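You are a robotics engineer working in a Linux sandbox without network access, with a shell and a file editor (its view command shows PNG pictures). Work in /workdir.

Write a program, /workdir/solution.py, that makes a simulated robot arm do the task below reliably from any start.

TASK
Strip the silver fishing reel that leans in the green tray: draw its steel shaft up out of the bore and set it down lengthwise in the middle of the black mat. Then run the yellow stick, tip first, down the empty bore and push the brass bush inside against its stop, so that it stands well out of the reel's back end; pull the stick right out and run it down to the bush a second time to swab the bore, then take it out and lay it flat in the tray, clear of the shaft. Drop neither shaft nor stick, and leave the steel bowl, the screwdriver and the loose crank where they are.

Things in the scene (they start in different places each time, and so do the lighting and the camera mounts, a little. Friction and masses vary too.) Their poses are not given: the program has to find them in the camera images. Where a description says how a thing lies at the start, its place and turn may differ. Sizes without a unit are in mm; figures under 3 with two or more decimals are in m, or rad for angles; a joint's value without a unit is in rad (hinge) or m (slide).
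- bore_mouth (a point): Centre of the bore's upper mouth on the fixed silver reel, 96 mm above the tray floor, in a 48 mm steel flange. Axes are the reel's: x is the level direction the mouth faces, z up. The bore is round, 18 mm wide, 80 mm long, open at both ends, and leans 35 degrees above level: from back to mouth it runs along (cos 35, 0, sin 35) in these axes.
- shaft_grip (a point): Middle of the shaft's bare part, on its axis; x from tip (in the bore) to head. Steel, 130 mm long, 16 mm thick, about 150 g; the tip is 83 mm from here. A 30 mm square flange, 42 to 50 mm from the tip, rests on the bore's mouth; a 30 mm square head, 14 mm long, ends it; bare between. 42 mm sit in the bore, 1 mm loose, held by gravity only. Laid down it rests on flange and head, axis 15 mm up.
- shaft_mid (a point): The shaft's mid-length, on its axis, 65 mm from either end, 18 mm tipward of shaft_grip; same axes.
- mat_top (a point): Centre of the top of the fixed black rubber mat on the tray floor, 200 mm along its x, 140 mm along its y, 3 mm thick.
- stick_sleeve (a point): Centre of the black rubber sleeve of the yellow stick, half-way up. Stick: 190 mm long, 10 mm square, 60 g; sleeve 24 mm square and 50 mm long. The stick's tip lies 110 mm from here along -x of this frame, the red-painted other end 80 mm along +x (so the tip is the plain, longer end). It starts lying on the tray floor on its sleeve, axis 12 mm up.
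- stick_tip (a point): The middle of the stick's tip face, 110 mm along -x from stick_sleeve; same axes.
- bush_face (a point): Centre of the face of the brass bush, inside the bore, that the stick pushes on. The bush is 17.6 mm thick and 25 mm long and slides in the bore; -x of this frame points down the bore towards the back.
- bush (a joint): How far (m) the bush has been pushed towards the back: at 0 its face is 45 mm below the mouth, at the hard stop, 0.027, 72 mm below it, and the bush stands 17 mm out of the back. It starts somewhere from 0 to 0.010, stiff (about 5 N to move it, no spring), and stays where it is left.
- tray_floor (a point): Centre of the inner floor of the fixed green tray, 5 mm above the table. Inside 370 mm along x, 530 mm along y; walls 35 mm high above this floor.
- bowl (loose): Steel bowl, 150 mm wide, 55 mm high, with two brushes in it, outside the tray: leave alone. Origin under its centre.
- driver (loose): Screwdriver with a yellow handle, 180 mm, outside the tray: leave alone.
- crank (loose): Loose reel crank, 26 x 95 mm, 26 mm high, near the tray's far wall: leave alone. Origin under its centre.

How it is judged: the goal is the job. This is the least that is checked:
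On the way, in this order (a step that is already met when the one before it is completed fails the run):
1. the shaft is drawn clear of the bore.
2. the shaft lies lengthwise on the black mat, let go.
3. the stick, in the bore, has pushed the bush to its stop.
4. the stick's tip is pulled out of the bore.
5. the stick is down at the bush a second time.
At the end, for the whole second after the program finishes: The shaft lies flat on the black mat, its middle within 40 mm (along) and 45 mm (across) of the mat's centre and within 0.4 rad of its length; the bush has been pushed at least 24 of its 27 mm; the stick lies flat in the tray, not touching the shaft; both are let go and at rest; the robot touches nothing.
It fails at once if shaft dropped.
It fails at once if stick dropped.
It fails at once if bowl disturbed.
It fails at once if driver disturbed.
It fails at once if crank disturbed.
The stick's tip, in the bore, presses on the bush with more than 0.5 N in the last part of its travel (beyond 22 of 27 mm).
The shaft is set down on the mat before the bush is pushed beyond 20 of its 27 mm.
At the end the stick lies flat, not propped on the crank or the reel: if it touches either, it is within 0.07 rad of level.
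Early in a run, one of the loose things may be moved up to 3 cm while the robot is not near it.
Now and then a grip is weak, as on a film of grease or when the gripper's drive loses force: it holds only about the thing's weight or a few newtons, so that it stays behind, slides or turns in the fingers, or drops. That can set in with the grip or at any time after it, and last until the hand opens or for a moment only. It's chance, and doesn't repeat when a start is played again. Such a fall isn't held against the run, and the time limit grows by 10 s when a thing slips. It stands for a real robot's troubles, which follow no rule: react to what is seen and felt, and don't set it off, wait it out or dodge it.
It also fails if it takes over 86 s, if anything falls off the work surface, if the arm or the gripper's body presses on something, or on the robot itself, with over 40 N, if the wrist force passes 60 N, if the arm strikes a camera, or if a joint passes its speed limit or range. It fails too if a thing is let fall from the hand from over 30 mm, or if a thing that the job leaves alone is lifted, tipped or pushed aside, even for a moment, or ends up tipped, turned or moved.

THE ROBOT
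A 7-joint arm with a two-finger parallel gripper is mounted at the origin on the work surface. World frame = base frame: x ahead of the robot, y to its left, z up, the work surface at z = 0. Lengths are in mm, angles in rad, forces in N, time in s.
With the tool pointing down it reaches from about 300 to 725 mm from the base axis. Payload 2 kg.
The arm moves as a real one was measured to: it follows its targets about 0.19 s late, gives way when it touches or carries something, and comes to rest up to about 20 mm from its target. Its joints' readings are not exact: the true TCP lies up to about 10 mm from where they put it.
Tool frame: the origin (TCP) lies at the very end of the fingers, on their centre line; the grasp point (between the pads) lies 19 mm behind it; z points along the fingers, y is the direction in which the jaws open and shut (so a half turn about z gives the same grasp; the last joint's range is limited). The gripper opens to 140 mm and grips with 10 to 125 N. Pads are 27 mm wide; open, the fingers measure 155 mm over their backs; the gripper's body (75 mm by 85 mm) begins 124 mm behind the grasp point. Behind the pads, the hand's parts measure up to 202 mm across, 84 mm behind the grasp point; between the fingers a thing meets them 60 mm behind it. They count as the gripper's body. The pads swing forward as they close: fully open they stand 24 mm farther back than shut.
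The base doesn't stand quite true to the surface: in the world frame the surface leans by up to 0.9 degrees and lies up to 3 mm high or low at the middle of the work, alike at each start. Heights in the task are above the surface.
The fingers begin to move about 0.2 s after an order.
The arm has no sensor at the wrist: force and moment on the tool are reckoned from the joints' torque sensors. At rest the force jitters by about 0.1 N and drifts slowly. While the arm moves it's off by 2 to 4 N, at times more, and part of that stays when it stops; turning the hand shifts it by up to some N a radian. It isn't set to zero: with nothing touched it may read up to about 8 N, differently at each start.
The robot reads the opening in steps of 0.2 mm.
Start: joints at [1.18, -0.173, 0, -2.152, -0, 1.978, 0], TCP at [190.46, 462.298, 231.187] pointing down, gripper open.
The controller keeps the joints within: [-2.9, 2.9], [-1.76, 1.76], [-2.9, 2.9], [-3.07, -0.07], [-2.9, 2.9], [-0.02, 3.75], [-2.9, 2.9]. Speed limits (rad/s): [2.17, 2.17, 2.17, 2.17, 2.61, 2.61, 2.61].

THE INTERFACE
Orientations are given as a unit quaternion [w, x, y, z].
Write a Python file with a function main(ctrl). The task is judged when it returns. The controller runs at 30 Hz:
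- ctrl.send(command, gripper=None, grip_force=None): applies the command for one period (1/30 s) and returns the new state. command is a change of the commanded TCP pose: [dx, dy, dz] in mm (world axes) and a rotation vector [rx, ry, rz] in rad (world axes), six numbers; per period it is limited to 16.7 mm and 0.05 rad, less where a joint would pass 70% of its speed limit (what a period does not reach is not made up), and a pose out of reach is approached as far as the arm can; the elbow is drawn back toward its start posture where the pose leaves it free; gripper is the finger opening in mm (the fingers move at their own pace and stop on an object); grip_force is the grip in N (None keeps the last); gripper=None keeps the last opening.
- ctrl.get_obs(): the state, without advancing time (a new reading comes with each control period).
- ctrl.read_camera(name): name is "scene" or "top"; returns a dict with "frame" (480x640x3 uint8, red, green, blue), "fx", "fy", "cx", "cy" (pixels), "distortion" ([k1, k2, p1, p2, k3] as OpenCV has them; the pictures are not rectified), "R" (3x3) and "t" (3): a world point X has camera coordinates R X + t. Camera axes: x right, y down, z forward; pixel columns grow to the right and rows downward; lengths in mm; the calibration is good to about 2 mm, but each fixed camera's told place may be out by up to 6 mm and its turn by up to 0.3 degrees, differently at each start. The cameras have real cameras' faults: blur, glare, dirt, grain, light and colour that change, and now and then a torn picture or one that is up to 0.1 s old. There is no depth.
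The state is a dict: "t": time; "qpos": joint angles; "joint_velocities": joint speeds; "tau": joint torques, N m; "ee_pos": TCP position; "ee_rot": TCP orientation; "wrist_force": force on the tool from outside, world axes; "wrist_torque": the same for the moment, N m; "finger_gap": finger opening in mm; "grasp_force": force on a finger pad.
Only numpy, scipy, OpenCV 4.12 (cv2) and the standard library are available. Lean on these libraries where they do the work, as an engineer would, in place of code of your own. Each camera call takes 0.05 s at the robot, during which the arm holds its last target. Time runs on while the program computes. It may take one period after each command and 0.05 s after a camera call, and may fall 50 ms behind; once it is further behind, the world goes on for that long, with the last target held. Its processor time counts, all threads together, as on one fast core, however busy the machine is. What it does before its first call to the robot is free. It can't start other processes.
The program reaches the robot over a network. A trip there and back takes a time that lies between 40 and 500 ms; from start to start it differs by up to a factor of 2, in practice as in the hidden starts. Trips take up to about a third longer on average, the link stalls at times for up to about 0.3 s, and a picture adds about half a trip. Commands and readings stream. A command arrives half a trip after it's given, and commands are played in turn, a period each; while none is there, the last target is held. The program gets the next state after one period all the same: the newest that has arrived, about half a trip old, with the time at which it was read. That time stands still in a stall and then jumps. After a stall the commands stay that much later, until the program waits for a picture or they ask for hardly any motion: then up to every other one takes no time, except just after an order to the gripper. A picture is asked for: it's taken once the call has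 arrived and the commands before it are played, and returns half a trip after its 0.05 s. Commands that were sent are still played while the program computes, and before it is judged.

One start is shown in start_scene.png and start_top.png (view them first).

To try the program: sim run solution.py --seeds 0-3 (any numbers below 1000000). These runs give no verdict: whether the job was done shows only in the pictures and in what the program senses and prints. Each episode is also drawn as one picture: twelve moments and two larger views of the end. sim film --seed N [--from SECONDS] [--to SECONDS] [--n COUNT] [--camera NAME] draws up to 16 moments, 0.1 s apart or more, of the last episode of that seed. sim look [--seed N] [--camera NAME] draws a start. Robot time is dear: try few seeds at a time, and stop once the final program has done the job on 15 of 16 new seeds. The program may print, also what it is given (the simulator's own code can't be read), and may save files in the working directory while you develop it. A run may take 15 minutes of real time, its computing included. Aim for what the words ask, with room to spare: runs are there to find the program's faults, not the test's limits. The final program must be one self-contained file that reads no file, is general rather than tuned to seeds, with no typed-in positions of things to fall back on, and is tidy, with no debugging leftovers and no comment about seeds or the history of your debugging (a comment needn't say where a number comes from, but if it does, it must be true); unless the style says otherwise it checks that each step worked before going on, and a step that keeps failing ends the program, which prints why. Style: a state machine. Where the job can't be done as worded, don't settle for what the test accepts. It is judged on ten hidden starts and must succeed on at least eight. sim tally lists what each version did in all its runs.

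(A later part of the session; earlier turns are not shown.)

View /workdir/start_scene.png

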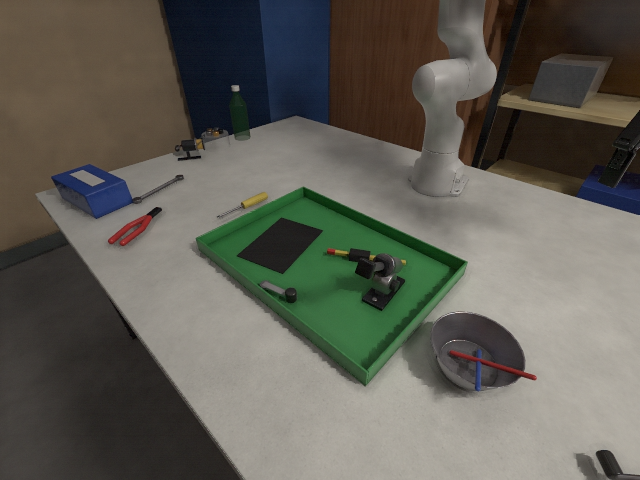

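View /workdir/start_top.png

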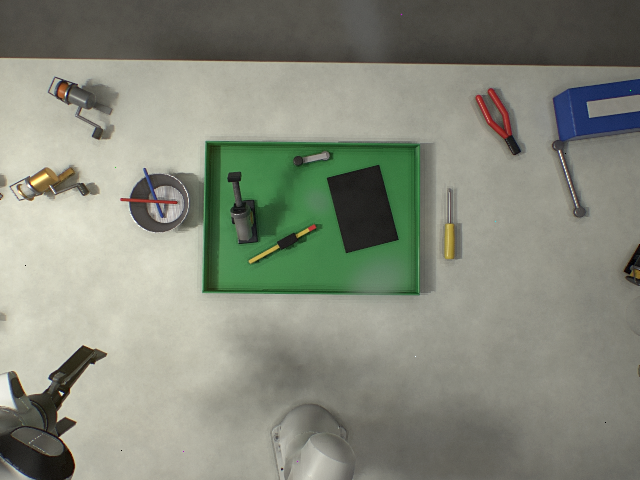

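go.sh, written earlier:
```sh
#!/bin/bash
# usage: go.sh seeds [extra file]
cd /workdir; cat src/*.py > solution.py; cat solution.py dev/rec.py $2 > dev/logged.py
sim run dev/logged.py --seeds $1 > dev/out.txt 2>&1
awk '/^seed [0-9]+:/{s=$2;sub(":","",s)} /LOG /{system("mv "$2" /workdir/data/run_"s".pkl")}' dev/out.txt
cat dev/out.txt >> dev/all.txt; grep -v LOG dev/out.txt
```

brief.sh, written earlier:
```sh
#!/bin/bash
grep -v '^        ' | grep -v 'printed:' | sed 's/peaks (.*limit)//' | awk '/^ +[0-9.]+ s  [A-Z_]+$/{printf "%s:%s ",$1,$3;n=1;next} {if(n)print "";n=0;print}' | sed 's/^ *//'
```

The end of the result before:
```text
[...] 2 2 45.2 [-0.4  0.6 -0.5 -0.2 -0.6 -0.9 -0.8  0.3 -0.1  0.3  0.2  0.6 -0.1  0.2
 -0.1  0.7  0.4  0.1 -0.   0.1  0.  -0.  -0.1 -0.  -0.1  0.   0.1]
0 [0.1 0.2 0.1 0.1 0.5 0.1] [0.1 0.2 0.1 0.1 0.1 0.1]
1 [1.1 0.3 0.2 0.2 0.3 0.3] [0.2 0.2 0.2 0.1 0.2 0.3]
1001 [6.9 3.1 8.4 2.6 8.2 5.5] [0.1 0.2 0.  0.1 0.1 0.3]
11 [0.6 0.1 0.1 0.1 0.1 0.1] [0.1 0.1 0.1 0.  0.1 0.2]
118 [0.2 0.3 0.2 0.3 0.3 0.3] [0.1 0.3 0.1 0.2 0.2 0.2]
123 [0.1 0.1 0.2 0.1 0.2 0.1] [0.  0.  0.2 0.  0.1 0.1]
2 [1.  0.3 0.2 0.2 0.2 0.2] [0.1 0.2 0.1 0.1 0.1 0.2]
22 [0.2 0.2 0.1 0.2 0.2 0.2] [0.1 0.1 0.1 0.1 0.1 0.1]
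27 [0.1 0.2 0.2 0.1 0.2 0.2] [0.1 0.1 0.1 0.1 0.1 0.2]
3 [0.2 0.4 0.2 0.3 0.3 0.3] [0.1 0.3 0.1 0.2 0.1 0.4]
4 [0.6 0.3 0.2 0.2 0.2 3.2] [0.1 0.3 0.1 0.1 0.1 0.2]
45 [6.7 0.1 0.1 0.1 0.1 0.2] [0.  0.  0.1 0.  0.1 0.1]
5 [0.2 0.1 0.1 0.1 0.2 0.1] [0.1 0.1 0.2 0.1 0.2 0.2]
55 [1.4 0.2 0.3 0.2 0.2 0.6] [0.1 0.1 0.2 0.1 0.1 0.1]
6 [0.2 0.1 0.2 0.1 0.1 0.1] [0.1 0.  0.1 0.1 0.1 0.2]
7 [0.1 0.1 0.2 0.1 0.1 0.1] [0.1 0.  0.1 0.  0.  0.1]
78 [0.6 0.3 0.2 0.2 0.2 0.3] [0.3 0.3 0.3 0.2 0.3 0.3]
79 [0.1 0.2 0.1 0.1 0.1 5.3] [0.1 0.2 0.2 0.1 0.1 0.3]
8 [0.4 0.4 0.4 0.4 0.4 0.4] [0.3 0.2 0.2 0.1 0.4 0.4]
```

```bash
cd /workdir && sed -i 's/reaches=(1.0,))\[1\] < 0.45:/reaches=(1.0,))[1] < 0.52:/' src/e_job.py && cat src/*.py > solution.py && awk 'length>120' solution.py; cat > dev/tr2.py <<'E'
exec(open('dev/reel1.py').read().split("def snap")[0])
R=[]
for s,top in tops():
    t=find_tray(top);r=[]
    for P,f in((MAT,find_mat),(STICK,find_lying_stick),(REEL_WITH_SHAFT,find_reel)):
        p,sc=f([top],t);top.blank('solid',P,p,.3);r.append(sc)
    R.append(r+[find_crank(top,t)[1],fit([top],P,p,(3,3,0,0,0,.03),reaches=(1.5,1))[1]])
print(np.sort(R,axis=0)[:4])
E
python3 dev/tr2.py; sim run solution.py --seeds 1001,1004-1007 2>&1 | tee data/final_b.txt | dev/brief.sh
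```

```text
[[0.92 0.7  0.79 0.65 0.63]
 [0.96 0.73 0.83 0.71 0.65]
 [0.97 0.85 0.84 0.72 0.65]
 [0.98 0.89 0.86 0.74 0.66]]
seed 1001: ran (57.93 s, 3.37 s of it while the program computed)
: {'wrist_N': 20.92, 'joint_speed': 0.58}
0.0:SURVEY 0.8:GRASP_SHAFT 9.2:DRAW_SHAFT 10.9:LAY_SHAFT 16.6:INSPECT 
19.2 s  the shaft is 1 mm along and -2 mm across from the mat's middle, 0.01 rad askew
19.2:GRASP_STICK 24.8:CARRY_STICK 28.6:ENTER_BORE 33.7:PUSH_BUSH 
36.0 s  stroke 1: stop felt 74.7 mm below the mouth
36.0:WITHDRAW 38.0:ENTER_BORE 39.8:PUSH_BUSH 
42.1 s  stroke 2: stop felt 74.7 mm below the mouth
42.1:WITHDRAW 46.9:LAY_STICK 53.1:INSPECT 
56.1 s  the shaft is 2 mm along and -2 mm across from the mat's middle, 0.01 rad askew
56.1 s  done: shaft on the mat, bush at its stop, bore swabbed, stick in the tray
seed 1004: ran (52.88 s, 1.9 s of it while the program computed)
: {'wrist_N': 19.83, 'joint_speed': 0.57}
0.0:SURVEY 0.9:GRASP_SHAFT 8.0:DRAW_SHAFT 10.2:LAY_SHAFT 16.0:INSPECT 
18.9 s  the shaft is -0 mm along and 1 mm across from the mat's middle, 0.00 rad askew
18.9:GRASP_STICK 24.3:CARRY_STICK 28.7:ENTER_BORE 31.6:PUSH_BUSH 
33.8 s  stroke 1: stop felt 74.5 mm below the mouth
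33.8:WITHDRAW 35.9:ENTER_BORE 37.8:PUSH_BUSH 
40.2 s  stroke 2: stop felt 74.8 mm below the mouth
40.2:WITHDRAW 42.4:LAY_STICK 48.4:INSPECT 
51.3 s  the shaft is 0 mm along and 1 mm across from the mat's middle, 0.01 rad askew
51.3 s  done: shaft on the mat, bush at its stop, bore swabbed, stick in the tray
seed 1005: ran (55.69 s, 2.38 s of it while the program computed)
: {'wrist_N': 19.88, 'joint_speed': 0.54}
0.0:SURVEY 0.9:GRASP_SHAFT 8.2:DRAW_SHAFT 9.8:LAY_SHAFT 15.6:INSPECT 
19.4 s  the shaft is -1 mm along and -3 mm across from the mat's middle, 0.00 rad askew
19.4:GRASP_STICK 25.6:CARRY_STICK 31.5:ENTER_BORE 35.0:PUSH_BUSH 
37.2 s  stroke 1: stop felt 74.0 mm below the mouth
37.2:WITHDRAW 39.3:ENTER_BORE 41.1:PUSH_BUSH 
43.4 s  stroke 2: stop felt 74.3 mm below the mouth
43.4:WITHDRAW 45.9:LAY_STICK 51.5:INSPECT 
54.0 s  the shaft is -1 mm along and -3 mm across from the mat's middle, 0.01 rad askew
54.0 s  done: shaft on the mat, bush at its stop, bore swabbed, stick in the tray
seed 1006: ran (53.6 s, 2.07 s of it while the program computed)
: {'wrist_N': 19.71, 'joint_speed': 0.64}
0.0:SURVEY 0.8:GRASP_SHAFT 7.5:DRAW_SHAFT 9.3:LAY_SHAFT 15.6:INSPECT 
18.5 s  the shaft is 2 mm along and 0 mm across from the mat's middle, 0.00 rad askew
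18.5:GRASP_STICK 25.3:CARRY_STICK 30.0:ENTER_BORE 32.8:PUSH_BUSH 
35.1 s  stroke 1: stop felt 73.6 mm below the mouth
35.1:WITHDRAW 37.2:ENTER_BORE 38.9:PUSH_BUSH 
41.2 s  stroke 2: stop felt 73.6 mm below the mouth
41.2:WITHDRAW 43.3:LAY_STICK 49.2:INSPECT 
52.0 s  the shaft is 3 mm along and 1 mm across from the mat's middle, 0.00 rad askew
52.0 s  done: shaft on the mat, bush at its stop, bore swabbed, stick in the tray
seed 1007: ran (53.82 s, 1.93 s of it while the program computed)
: {'wrist_N': 20.59, 'joint_speed': 0.63}
0.0:SURVEY 0.8:GRASP_SHAFT 7.3:DRAW_SHAFT 9.1:LAY_SHAFT 15.6:INSPECT 
18.8 s  the shaft is -1 mm along and -4 mm across from the mat's middle, 0.01 rad askew
18.8:GRASP_STICK 26.4:CARRY_STICK 30.3:ENTER_BORE 33.1:PUSH_BUSH 
35.5 s  stroke 1: stop felt 73.2 mm below the mouth
35.5:WITHDRAW 37.7:ENTER_BORE 39.5:PUSH_BUSH 
41.8 s  stroke 2: stop felt 73.1 mm below the mouth
41.8:WITHDRAW 43.9:LAY_STICK 49.6:INSPECT 
52.2 s  the shaft is -1 mm along and -3 mm across from the mat's middle, 0.01 rad askew
52.2 s  done: shaft on the mat, bush at its stop, bore swabbed, stick in the tray
seed 1001 drawn, picture: /workdir/pics/film_50_1001.png
seed 1004 drawn, picture: /workdir/pics/film_50_1004.png
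seed 1005 drawn, picture: /workdir/pics/film_50_1005.png
seed 1006 drawn, picture: /workdir/pics/film_50_1006.png
seed 1007 drawn, picture: /workdir/pics/film_50_1007.png
5 run
```

View /workdir/pics/film_50_1004.png

```bash
cd /workdir && cat > dev/ends.py <<'E'
import cv2,glob,sys,numpy as np
T=[]
for s in sys.argv[1:]:
    f=max(glob.glob(f'pics/film_*_{s}.png'),key=lambda f:int(f.split('_')[1]));a=cv2.imread(f)
    im=np.hstack([cv2.resize(a[790:1010,90:480],None,fx=2.2,fy=2.2,interpolation=cv2.INTER_CUBIC),cv2.resize(a[800:1125,740:1200],(685,484),interpolation=cv2.INTER_CUBIC),cv2.resize(a[62:225,70:300],(440,484))]);cv2.putText(im,s,(5,25),0,1,(0,0,255),2);T.append(im)
cv2.imwrite('pics/e.png',np.vstack(T))
E
python3 dev/ends.py 1001 1005 1006 1007; sim film --seed 1001 --from 42 --to 48 --n 12
```

View /workdir/pics/e.png

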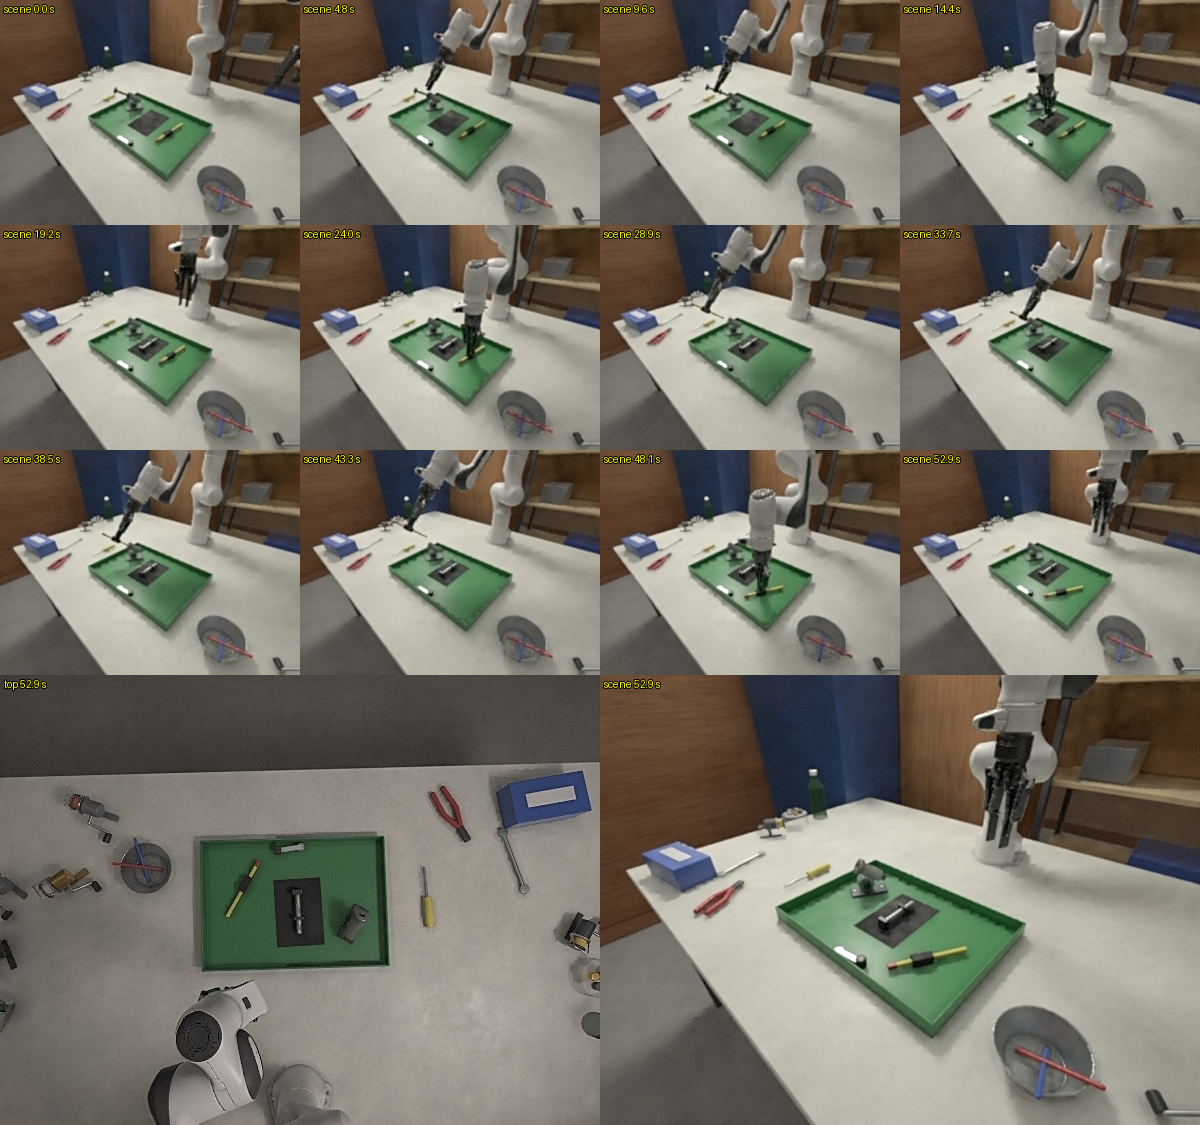

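```text
picture: /workdir/pics/part_2_1001.png
```

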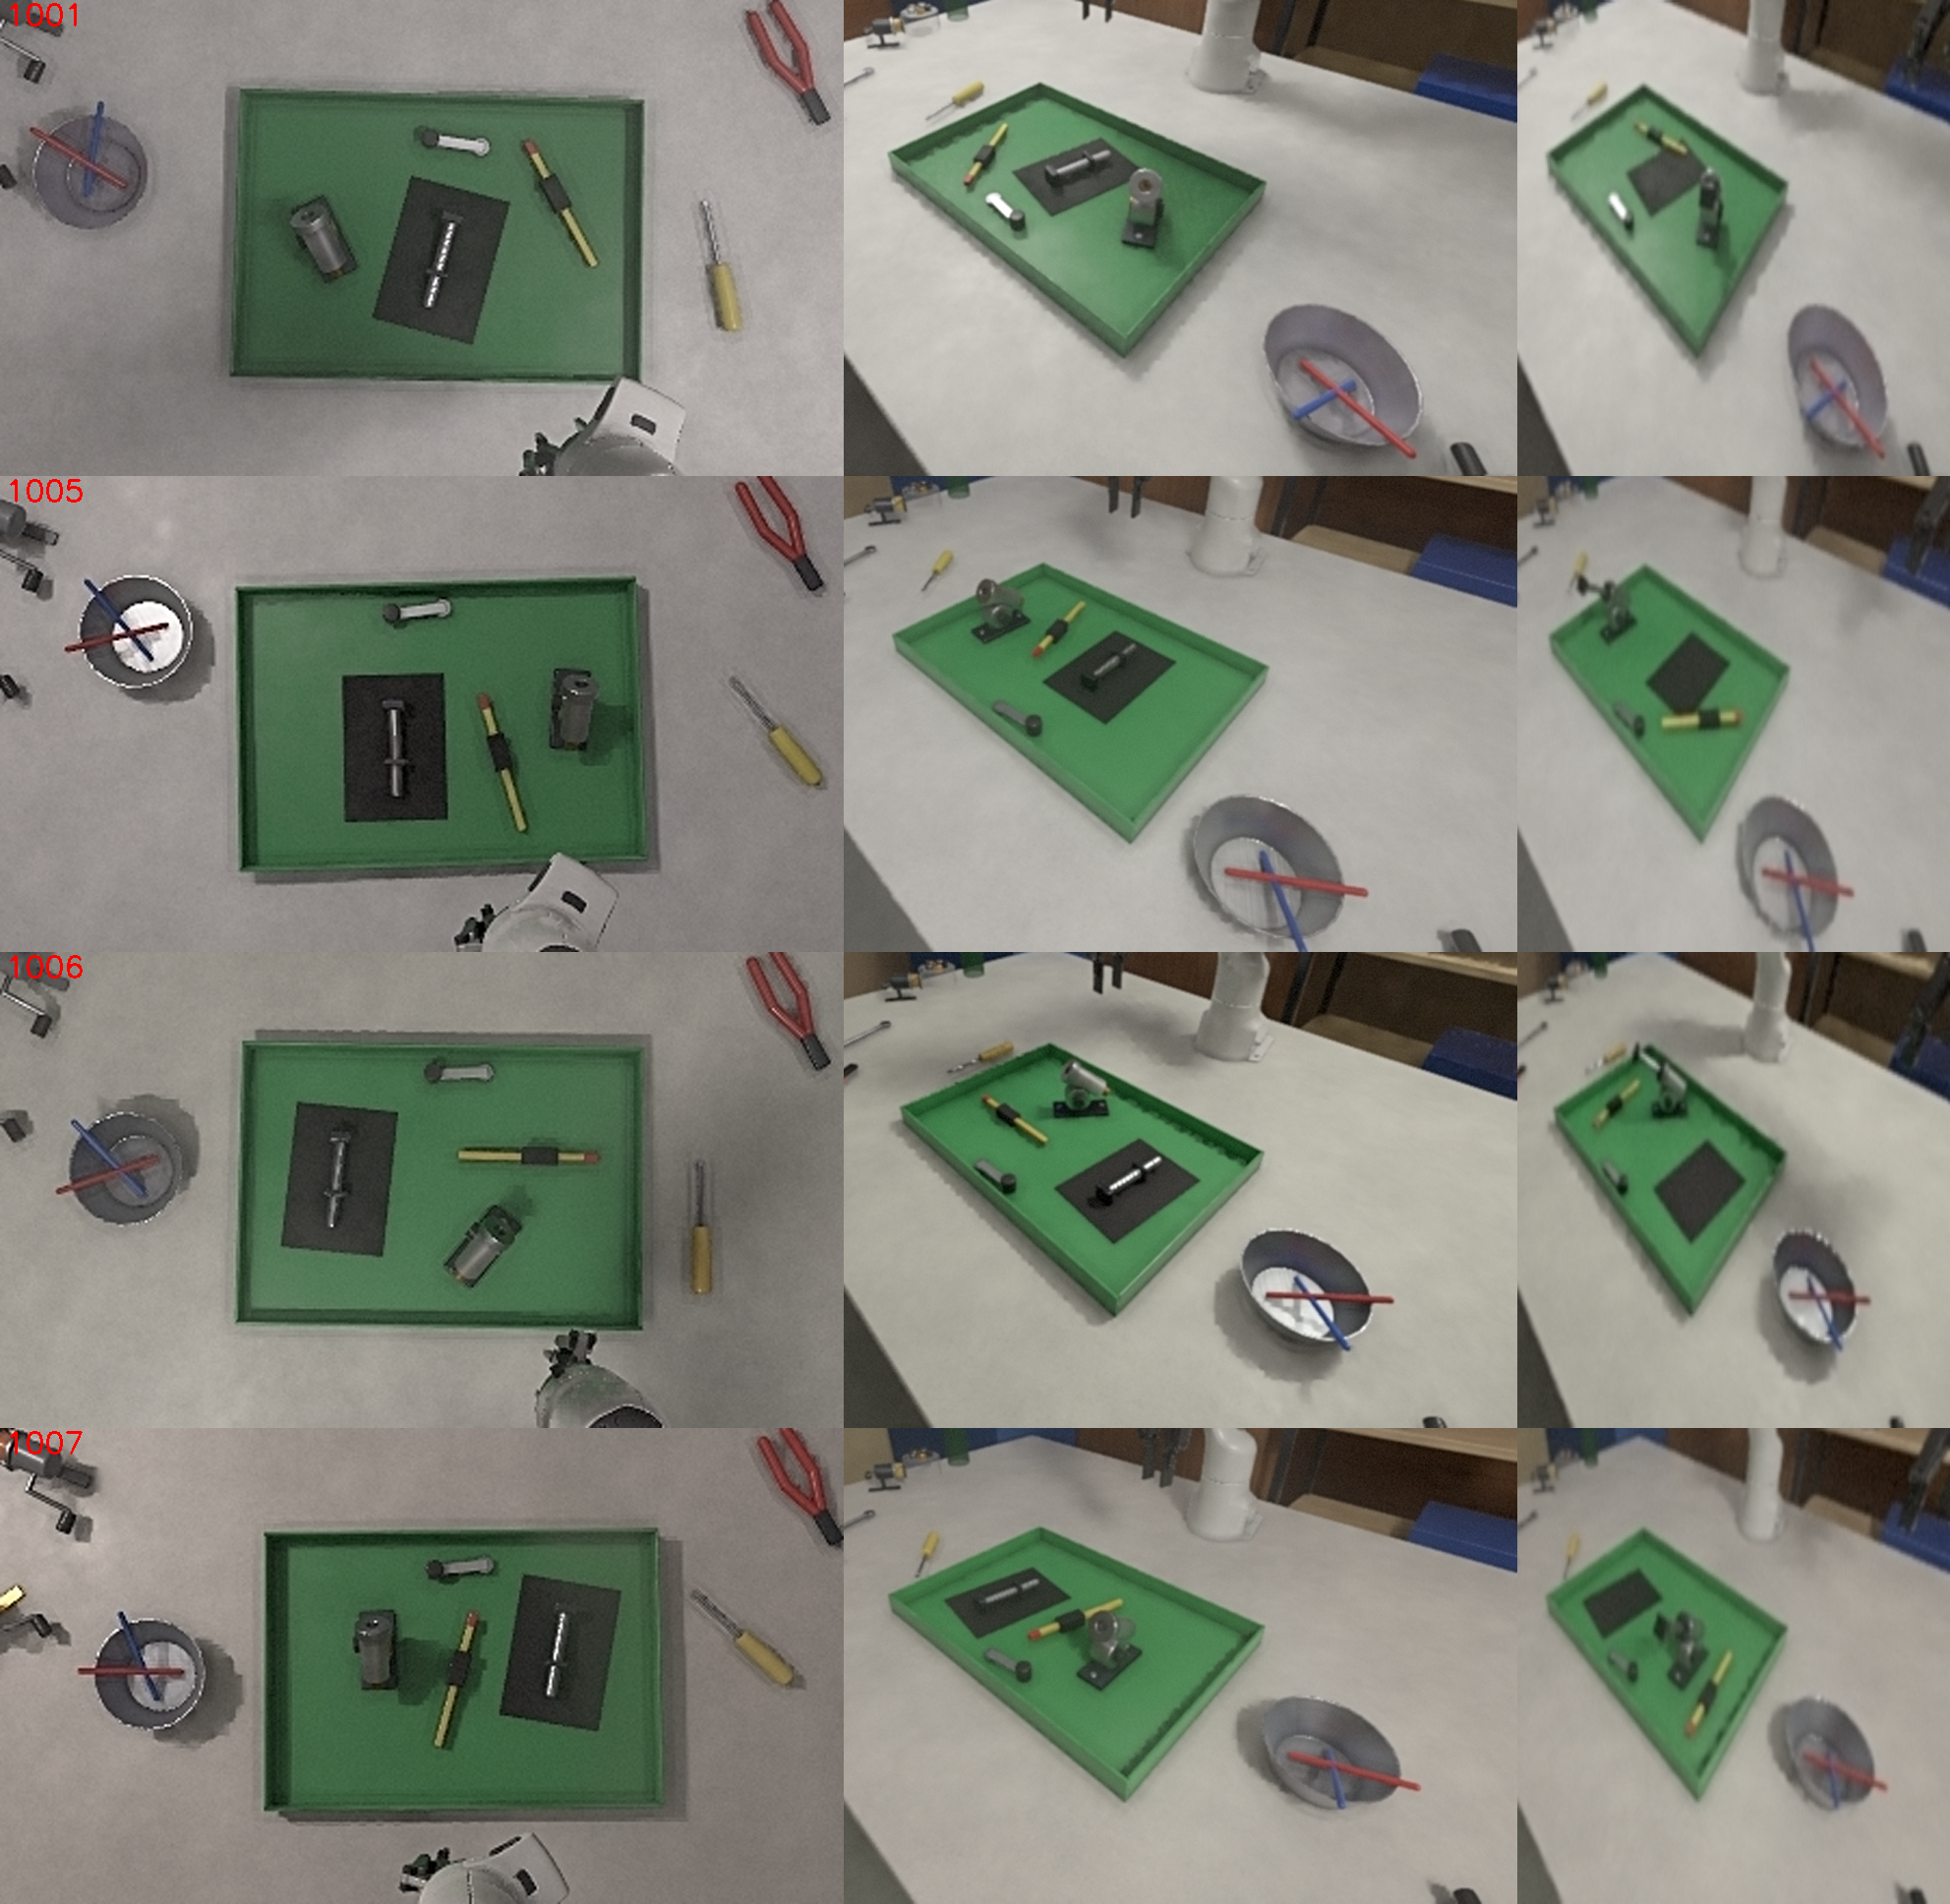

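View /workdir/pics/part_2_1001.png

```bash
cd /workdir && cat src/*.py | diff - solution.py && md5sum solution.py && sim run solution.py --seeds 1008-1011 2>&1 | tee data/final_c.txt | dev/brief.sh; python3 dev/ends.py 1008 1009 1010 1011
```

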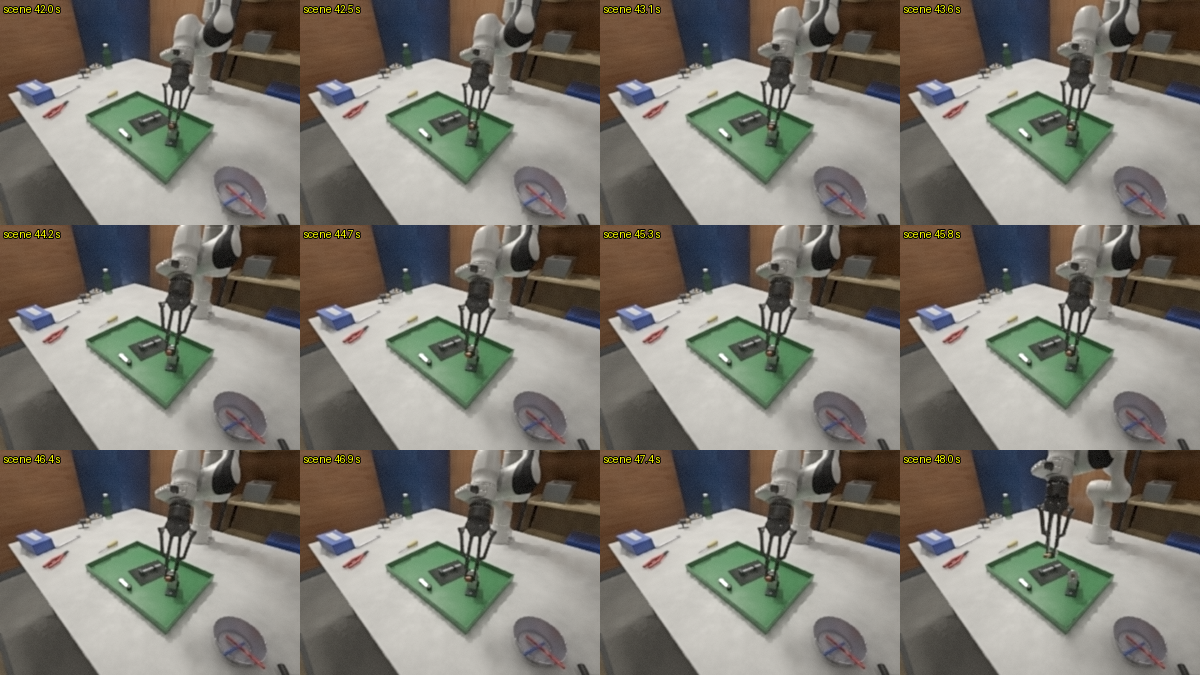

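```text
988afa2cf5884e70c78a129f4f46ae2a  solution.py
seed 1008: stopped at 86.00 s: out of time (86.0 s, 3.67 s of it while the program computed)
: {'wrist_N': 20.75, 'joint_speed': 0.6}
0.0:SURVEY 0.8:GRASP_SHAFT 8.7:DRAW_SHAFT 10.6:LAY_SHAFT 16.0:INSPECT 
19.2 s  the shaft is -0 mm along and 0 mm across from the mat's middle, 0.01 rad askew
19.2:GRASP_STICK 26.2:LAY_STICK 34.6:INSPECT 
38.2 s  the shaft is -0 mm along and 1 mm across from the mat's middle, 0.01 rad askew
38.2:GRASP_STICK 44.7:CARRY_STICK 49.2:ENTER_BORE 
49.2 s  the stick does not sit right in the fingers; laying it down to grip it anew
49.2:LAY_STICK 55.2:INSPECT 
58.0 s  the shaft is -0 mm along and 1 mm across from the mat's middle, 0.01 rad askew
58.0:GRASP_STICK 63.9:CARRY_STICK 67.6:ENTER_BORE 
67.6 s  the stick does not sit right in the fingers; laying it down to grip it anew
67.6:LAY_STICK 73.8:INSPECT 
76.8 s  the shaft is -0 mm along and 1 mm across from the mat's middle, 0.01 rad askew
76.8:GRASP_STICK 83.1:CARRY_STICK 
seed 1009: ran (55.47 s, 2.2 s of it while the program computed)
: {'wrist_N': 24.24, 'joint_speed': 0.51}
0.0:SURVEY 0.9:GRASP_SHAFT 8.0:DRAW_SHAFT 9.8:LAY_SHAFT 15.8:INSPECT 
19.0 s  the shaft is -1 mm along and -3 mm across from the mat's middle, 0.01 rad askew
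19.0:GRASP_STICK 24.9:CARRY_STICK 29.7:ENTER_BORE 32.6:PUSH_BUSH 
34.9 s  stroke 1: stop felt 74.4 mm below the mouth
34.9:WITHDRAW 37.0:ENTER_BORE 39.5:PUSH_BUSH 
42.3 s  stroke 2: stop felt 74.8 mm below the mouth
42.3:WITHDRAW 45.1:LAY_STICK 51.5:INSPECT 
53.8 s  the shaft is -1 mm along and -3 mm across from the mat's middle, 0.02 rad askew
53.8 s  done: shaft on the mat, bush at its stop, bore swabbed, stick in the tray
seed 1010: ran (54.21 s, 2.22 s of it while the program computed)
: {'wrist_N': 19.63, 'joint_speed': 0.56}
0.0:SURVEY 0.8:GRASP_SHAFT 8.1:DRAW_SHAFT 9.8:LAY_SHAFT 16.6:INSPECT 
19.3 s  the shaft is -2 mm along and -1 mm across from the mat's middle, 0.00 rad askew
19.3:GRASP_STICK 25.0:CARRY_STICK 28.4:ENTER_BORE 32.4:PUSH_BUSH 
35.1 s  stroke 1: stop felt 73.6 mm below the mouth
35.1:WITHDRAW 37.9:ENTER_BORE 39.9:PUSH_BUSH 
42.2 s  stroke 2: stop felt 73.8 mm below the mouth
42.2:WITHDRAW 44.4:LAY_STICK 50.3:INSPECT 
52.6 s  the shaft is -2 mm along and -1 mm across from the mat's middle, 0.00 rad askew
52.6 s  done: shaft on the mat, bush at its stop, bore swabbed, stick in the tray
seed 1011: ran (53.96 s, 1.99 s of it while the program computed)
: {'wrist_N': 23.28, 'joint_speed': 0.59}
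0.0:SURVEY 0.9:GRASP_SHAFT 8.6:DRAW_SHAFT 10.4:LAY_SHAFT 16.5:INSPECT 
19.2 s  the shaft is 2 mm along and 4 mm across from the mat's middle, 0.00 rad askew
19.2:GRASP_STICK 26.3:CARRY_STICK 29.5:ENTER_BORE 32.6:PUSH_BUSH 
35.3 s  stroke 1: stop felt 73.5 mm below the mouth
35.3:WITHDRAW 37.6:ENTER_BORE 39.3:PUSH_BUSH 
41.7 s  stroke 2: stop felt 73.8 mm below the mouth
41.7:WITHDRAW 43.9:LAY_STICK 49.5:INSPECT 
52.3 s  the shaft is 2 mm along and 5 mm across from the mat's middle, 0.01 rad askew
52.3 s  done: shaft on the mat, bush at its stop, bore swabbed, stick in the tray
seed 1008 drawn, picture: /workdir/pics/film_54_1008.png
seed 1009 drawn, picture: /workdir/pics/film_54_1009.png
seed 1010 drawn, picture: /workdir/pics/film_54_1010.png
seed 1011 drawn, picture: /workdir/pics/film_54_1011.png
4 run
```

```bash
cd /workdir && cat > dev/inj4.py <<'E'

_ssw=Job.stick_sits_well
def _s2(j):
    r=_ssw(j);print('   sits',r,'pads',carry(j.hold,[0,0,-PAD_OVERLAP]),'lean',lean_of(j.hold),[joints_for(j.stick_goal(s)@j.hold) for s in(-72,14)],j.arm.obs['qpos'])
    if not r: raise RuntimeError('stop')
    return r
Job.stick_sits_well=_s2
E
dev/go.sh 1008 dev/inj4.py | grep -v '^ *File\|\^\^'; python3 dev/show.py 1008
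```

View /workdir/pics/film_54_1008.png

View /workdir/pics/m.png

```text
seed 1008: ran (50.93 s, 2.51 s of it while the program computed)
  peaks (forces smoothed over 0.04 s; joint_speed as a share of its limit): {'wrist_N': 20.83, 'joint_speed': 0.53}
  printed:
      0.0 s  SURVEY
      0.8 s  GRASP_SHAFT
            fingers True sup 0.66 [-5.47 -2.59 -8.  ] cpu 0.19
      9.1 s  DRAW_SHAFT
     10.9 s  LAY_SHAFT
            held True sup 0.83 moved [ 1.76  3.33 -0.24] [ 0.    1.64 -0.3 ] tip [ -40.56 -143.31   91.45] cpu 0.07
     16.3 s  INSPECT
            stick [-65.72  63.72  11.97] yaw -2.77 tilt -0.010 sup 0.97 cpu 0.23
            shaft [ -17.42 -173.4    16.27] yaw -0.29 tilt -0.000 cpu 0.10
     19.5 s  the shaft is 0 mm along and -0 mm across from the mat's middle, 0.01 rad askew
     19.5 s  GRASP_STICK
            fingers True sup 0.70 [-7.7  -2.11 -5.88] cpu 0.05
     26.7 s  LAY_STICK
            held True sup 0.76 moved [ 0.96  0.23 -9.2 ] [ 0.   -0.91  0.03] tip [ 81.41  45.52 -17.94] cpu 0.28
     34.9 s  INSPECT
            stick [-38.87 141.76  11.78] yaw 2.36 tilt 0.008 sup 0.83 cpu 0.17
            shaft [ -17.54 -173.79   15.01] yaw -0.29 tilt 0.003 cpu 0.12
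     38.6 s  the shaft is 0 mm along and 0 mm across from the mat's middle, 0.01 rad askew
     38.6 s  GRASP_STICK
            fingers True sup 0.38 [-8.56 -0.28 -6.07] cpu 0.05
     44.9 s  CARRY_STICK
            held True sup 0.72 moved [ 1.07 -0.88 -5.01] [-0.01  3.58 -0.38] tip [33.19 -0.49 -0.93] cpu 0.08
     49.5 s  ENTER_BORE
       sits False pads [-1.26  0.88  4.97] lean -0.03576400609504772 [None, array([ 0.28, -0.13, -0.18, -2.61,  0.54,  3.12, -0.58])] [ 0.06 -0.09  0.01 -2.5   0.39  3.01 -0.44]
    Traceback (most recent call last):
    RuntimeError: stop
    
    qmin [-0.31 -0.75 -0.45 -2.86 -0.34  1.94 -2.13] qmax [ 1.18  0.25  0.13 -1.96  0.46  3.17  1.33]
seed 1008 drawn, picture: /workdir/pics/film_55_1008.png
1 run
```

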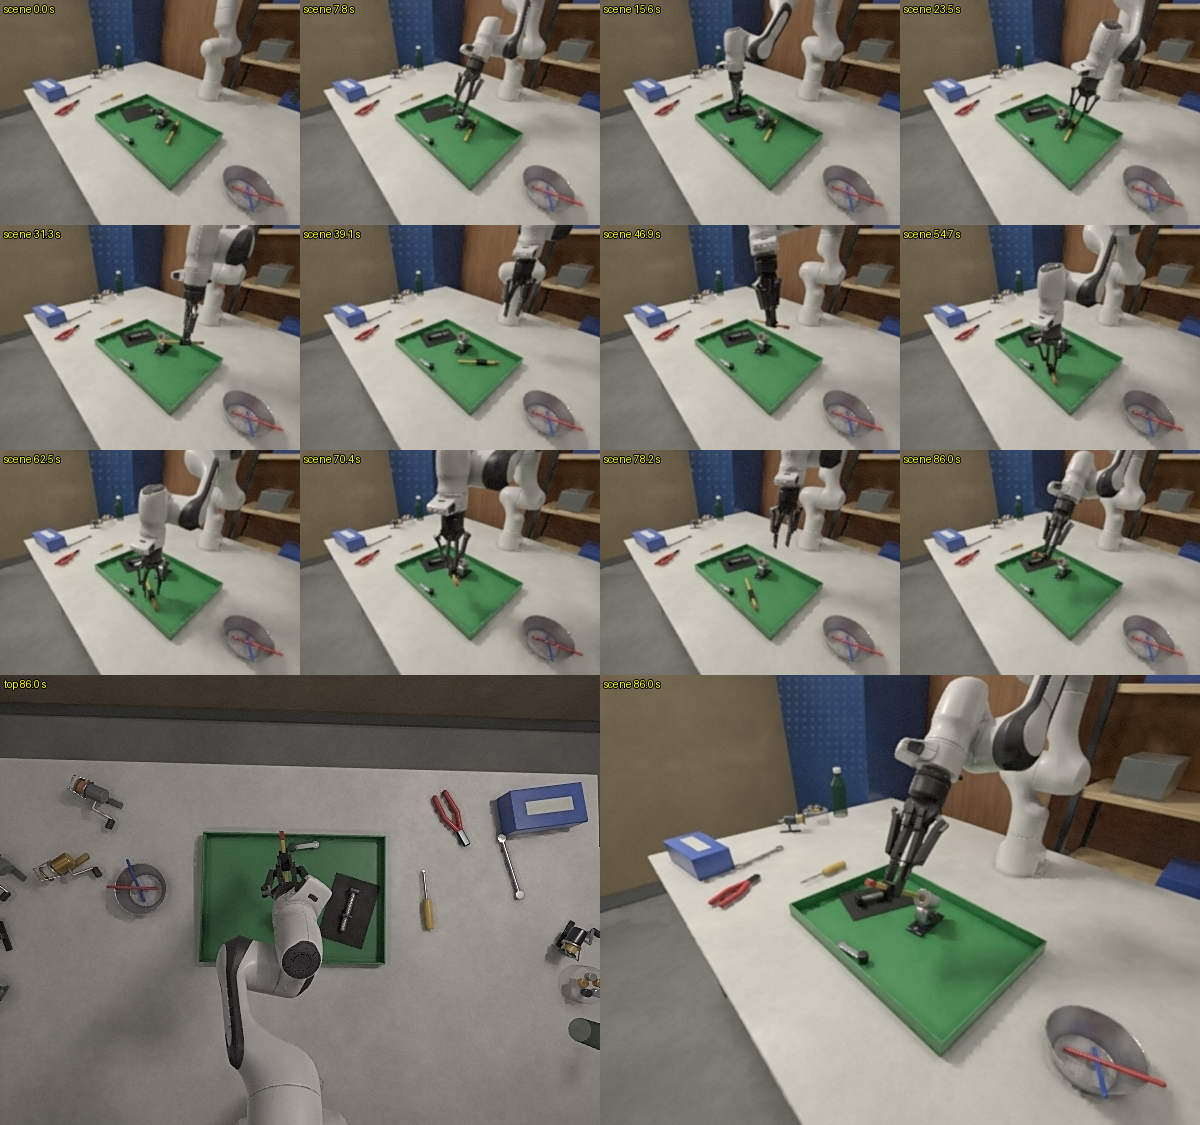

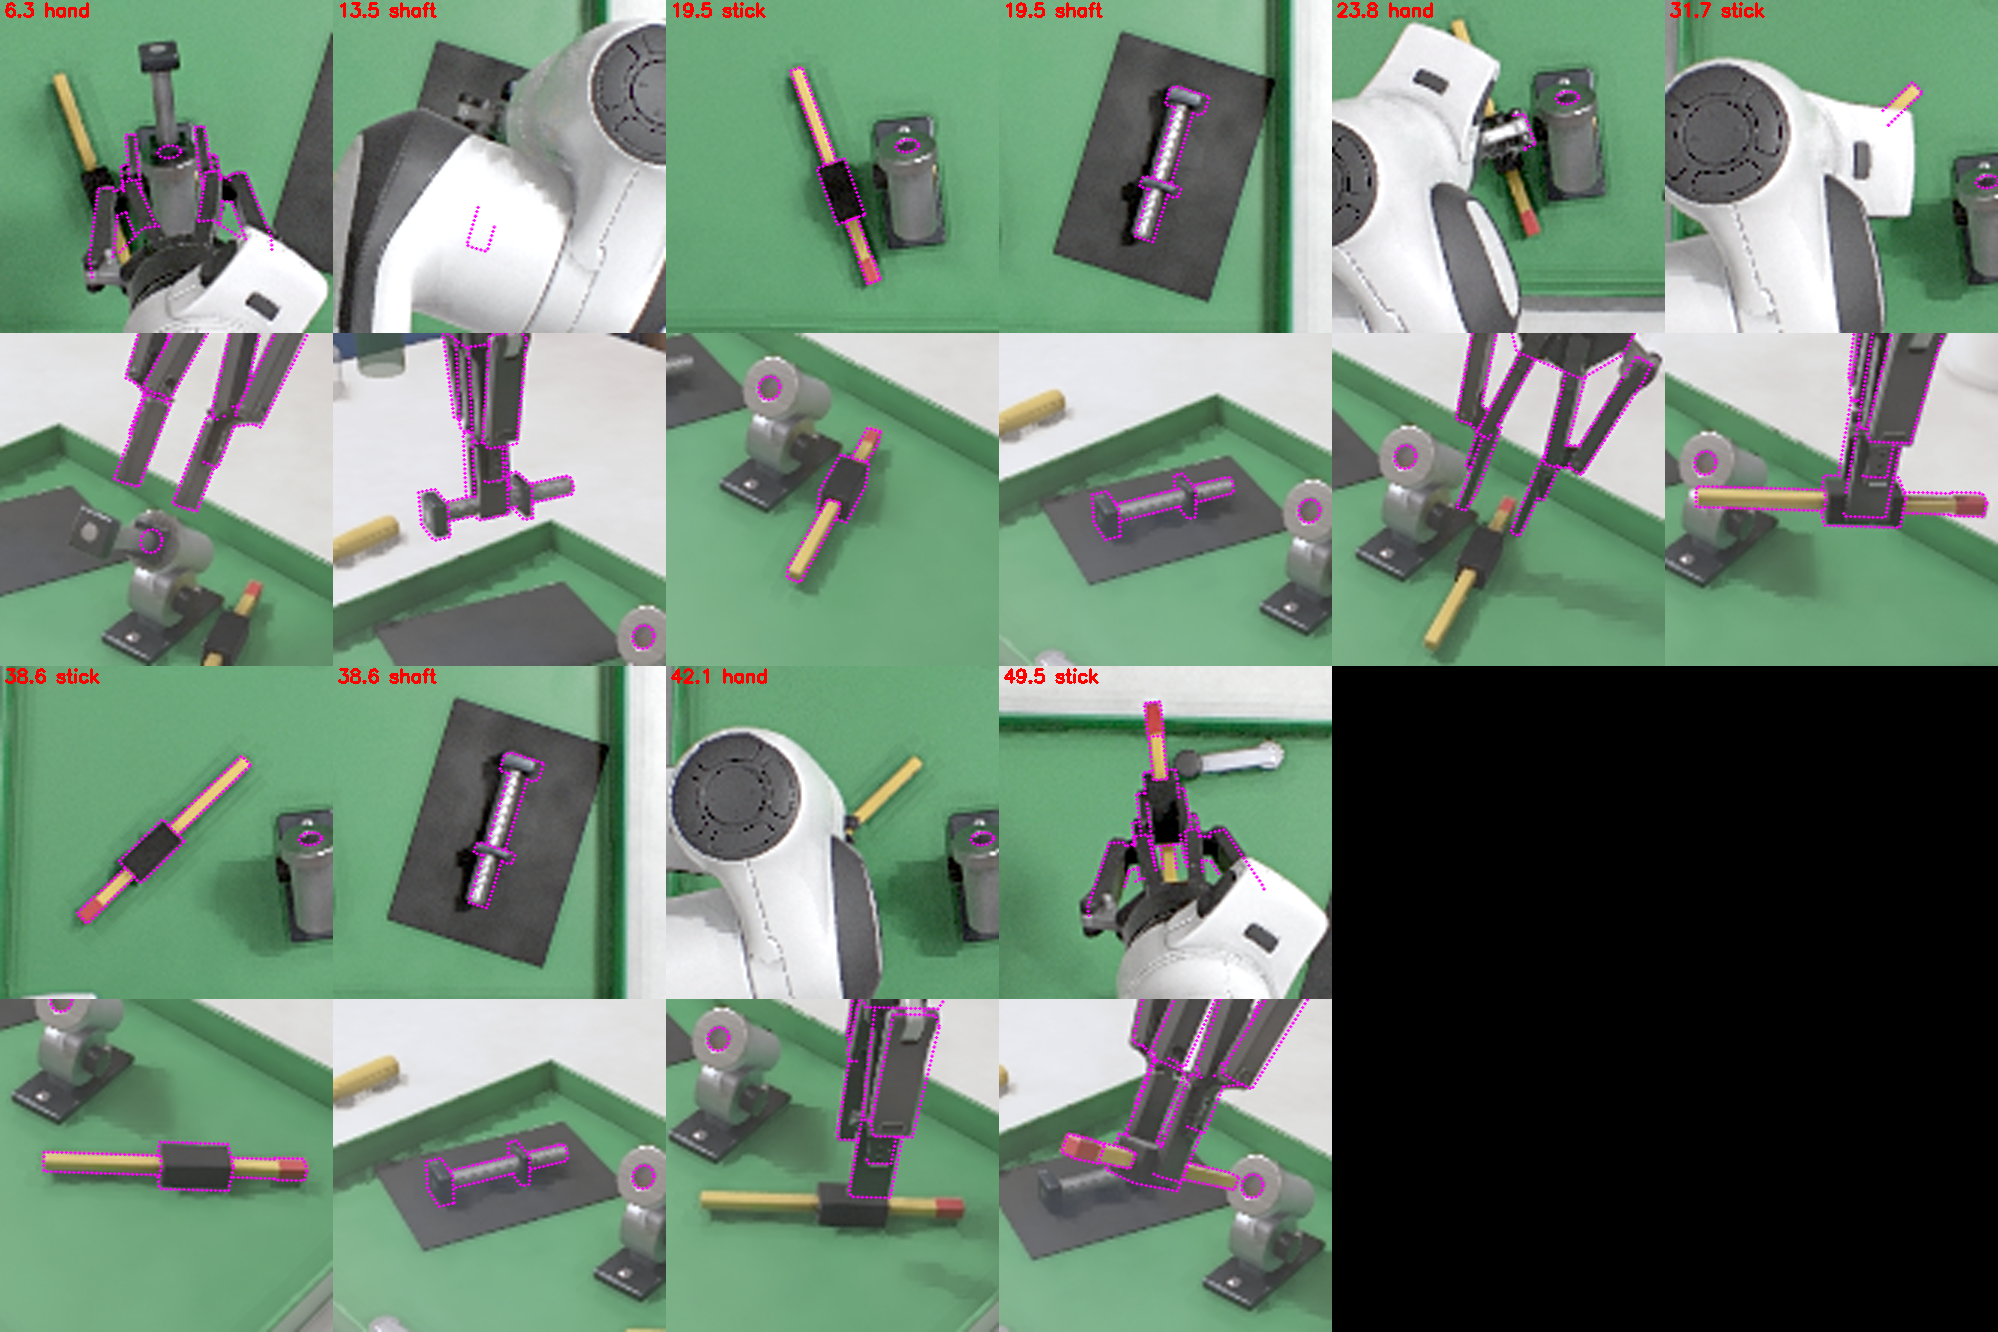

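```bash
cd /workdir && cat > dev/ik.py <<'E'
exec(open('dev/reel1.py').read().split("def snap")[0]);import os
if not os.path.exists('data/reels.pkl'):
    R=[]
    for s,top in tops():
        t=find_tray(top)
        for P,f in((MAT,find_mat),(STICK,find_lying_stick),(REEL_WITH_SHAFT,find_reel)):
            p,sc=f([top],t);top.blank('solid',P,p,.3)
        R.append(p)
    R.append(pickle.load(open('data/run_1008.pkl','rb'))['world']['reel']);pickle.dump(R,open('data/reels.pkl','wb'))
R=pickle.load(open('data/reels.pkl','rb'))
def new(pose):
    joints = np.array([bearing(pose), 0.1, 0, -2.2, 0, 2.3, wrist_angle(pose)])
    scale = np.array([1 / 400] * 3 + [1] * 3)
    for _ in range(30):
        reached, jacobian = kinematics(joints)
        error, rows = minus(pose, reached) * scale, jacobian * scale[:, None]
        if norm(error) < 0.004:
            joints[6] = wrap(joints[6]);return joints
        step = np.linalg.solve(rows.T @ rows + 0.002 * np.eye(7), rows.T @ error)
        joints = joints + step / max(1, 2.5 * abs(step).max())
old=joints_for
Q=[]
for f in glob.glob('data/run_*.pkl'): Q+=[np.array(s[0]['qpos']) for s in pickle.load(open(f,'rb'))['steps'][100::25]]
print('logged range',np.min(Q,0),np.max(Q,0))
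for name,joints_for in(('old',old),('new',new)):
    S=[joints_for(kinematics(q)[0]) for q in Q];D=np.array([s-q for s,q in zip(S,Q) if s is not None]);print(name,'none',len(Q)-len(D),'of',len(Q),'rms',D.std(0),'max',abs(D).max(0))
    rng=np.random.default_rng(0);N=Counter();J=[]
    for r in R:
        for k in range(4):
            b=nudged(r,np.r_[rng.normal(0,8,2),0,0,0,rng.normal(0,.08)]*(k>0))@BORE;G=[b@shift(110+s) for s in(-72,30)]
            p=next((p for p in(0,.2,-.2,.4,-.35,.55) if reachable(*(g@hold_at(0,p,False) for g in G))),None);N[p]+=1
            if p is None: continue
            for m in range(4):
                h=shift(*rng.normal(0,3,3))@turn(y=rng.normal(0,.03))@hold_at(0,p,False);ok=reachable(*(g@h for g in G),slack=SLACK);N['rejected']+=not ok
                if not ok: print('  ',p,[joints_for(g@h) for g in G])
                else: J.append(joints_for(G[0]@h))
    print(N,np.min(J,0),np.max(J,0))
E
python3 dev/ik.py
```

```text
logged range [-0.92 -0.78 -1.14 -2.9  -0.97  1.48 -2.41] [ 0.94  0.77  0.82 -1.19  1.32  3.4   2.07]
old none 6 of 1247 rms [0.15 0.01 0.15 0.01 0.1  0.01 0.08] max [1.07 0.17 1.08 0.1  0.76 0.15 0.58]
   0 [None, array([-0.17,  0.07,  0.01, -2.35,  0.07,  3.05, -0.09])]
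   0 [None, array([ 0.58, -0.19, -0.27, -2.61,  0.9 ,  3.06, -1.06])]
   0 [None, array([-0.47, -0.25,  0.34, -2.67, -0.92,  3.07,  1.11])]
   0 [None, array([-0.17,  0.01, -0.03, -2.44,  0.55,  3.09, -0.59])]
   0 [None, array([-0.36,  0.02,  0.02, -2.42, -0.59,  3.08,  0.64])]
   0 [None, array([ 0.5 , -0.08, -0.17, -2.52,  0.8 ,  3.08, -0.88])]
   0 [None, array([ 0.5 , -0.09, -0.18, -2.52,  0.76,  3.07, -0.86])]
   0 [None, array([ 0.47, -0.11, -0.17, -2.55,  0.66,  3.07, -0.75])]
   0 [None, array([ 0.5 , -0.13, -0.2 , -2.58,  0.68,  3.11, -0.75])]
   0 [None, array([ 0.47, -0.13, -0.18, -2.58,  0.65,  3.1 , -0.73])]
   0 [None, array([-0.61, -0.08,  0.2 , -2.5 , -0.99,  3.05,  1.11])]
   0 [None, array([-0.15, -0.03,  0.02, -2.47, -0.29,  3.05,  0.32])]
   0 [None, array([ 0.28, -0.1 , -0.24, -2.54,  0.95,  3.09, -1.04])]
   0 [None, array([ 0.19, -0.12, -0.17, -2.54,  0.72,  3.05, -0.82])]
   0 [None, array([ 0.04, -0.08, -0.08, -2.53,  0.42,  3.07, -0.48])]
   0 [None, array([ 0.02, -0.08, -0.06, -2.52,  0.36,  3.05, -0.41])]
   0 [None, array([ 0.03, -0.05, -0.05, -2.51,  0.33,  3.08, -0.37])]
   0 [None, array([-0.14,  0.05, -0.  , -2.38, -0.09,  3.06,  0.1 ])]
   0 [None, array([-0.16, -0.05,  0.04, -2.49, -0.37,  3.06,  0.42])]
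   0 [None, array([-0.15, -0.06,  0.03, -2.49, -0.28,  3.05,  0.32])]
   0 [None, array([-0.16,  0.01,  0.04, -2.42, -0.64,  3.09,  0.68])]
   0 [None, array([ 0.18,  0.03,  0.01, -2.41,  0.26,  3.09, -0.28])]
   0 [None, array([ 0.16,  0.09, -0.01, -2.34, -0.09,  3.06,  0.1 ])]
   0 [None, array([ 0.21,  0.12,  0.03, -2.31,  0.19,  3.07, -0.22])]
   0 [None, array([ 0.19, -0.07,  0.08, -2.51, -0.52,  3.05,  0.59])]
   0 [None, array([ 0.25,  0.05, -0.01, -2.37, -0.14,  3.08,  0.15])]
   0 [None, array([ 0.26,  0.07, -0.01, -2.37, -0.15,  3.07,  0.17])]
   0 [None, array([ 0.42, -0.02, -0.02, -2.46,  0.3 ,  3.05, -0.34])]
   0 [None, array([ 0.42,  0.  , -0.01, -2.44,  0.32,  3.08, -0.35])]
   0 [None, array([ 0.43, -0.  , -0.01, -2.45,  0.32,  3.08, -0.34])]
   0 [None, array([ 0.44, -0.04, -0.03, -2.48,  0.32,  3.08, -0.35])]
   0 [None, array([ 0.17, -0.18, -0.25, -2.61,  0.74,  3.06, -0.88])]
   0 [None, array([-0.24, -0.04,  0.11, -2.48, -0.75,  3.08,  0.81])]
   0 [None, array([-0.16, -0.05,  0.06, -2.49, -0.48,  3.07,  0.53])]
   0 [None, array([-0.09, -0.03,  0.02, -2.47, -0.31,  3.05,  0.35])]
   0 [None, array([-0.09, -0.04,  0.03, -2.48, -0.3 ,  3.05,  0.34])]
   0 [None, array([-0.13, -0.1 ,  0.17, -2.53, -0.76,  3.05,  0.87])]
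   0 [None, array([-0.27,  0.1 ,  0.02, -2.33,  0.16,  3.06, -0.19])]
   0 [None, array([-0.3 ,  0.03, -0.01, -2.39, -0.23,  3.06,  0.25])]
   0 [None, array([-0.29,  0.07, -0.02, -2.38, -0.21,  3.08,  0.23])]
   0 [None, array([-0.08, -0.1 ,  0.15, -2.54, -0.64,  3.07,  0.72])]
   0 [None, array([-0.21, -0.1 ,  0.07, -2.56, -0.33,  3.08,  0.37])]
   0 [None, array([ 0.21, -0.08, -0.12, -2.54,  0.52,  3.09, -0.56])]
Counter({0: 475, 'rejected': 43, 0.2: 13}) [-0.94 -0.38 -0.74 -2.97 -1.67  2.36 -1.95] [ 1.24  0.3   0.55 -2.12  1.87  3.51  1.94]
new none 0 of 1247 rms [0.14 0.01 0.14 0.01 0.09 0.01 0.07] max [1.02 0.16 1.02 0.06 0.71 0.13 0.6 ]
   0 [None, array([-0.17,  0.07,  0.01, -2.35,  0.07,  3.05, -0.09])]
   0 [None, array([ 0.26,  0.07, -0.01, -2.37, -0.15,  3.07,  0.17])]
Counter({0: 478, 0.2: 10, 'rejected': 2}) [-1.58 -0.47 -1.35 -2.96 -1.67  2.36 -1.95] [ 1.78  0.31  1.52 -2.13  1.87  3.51  1.94]
```

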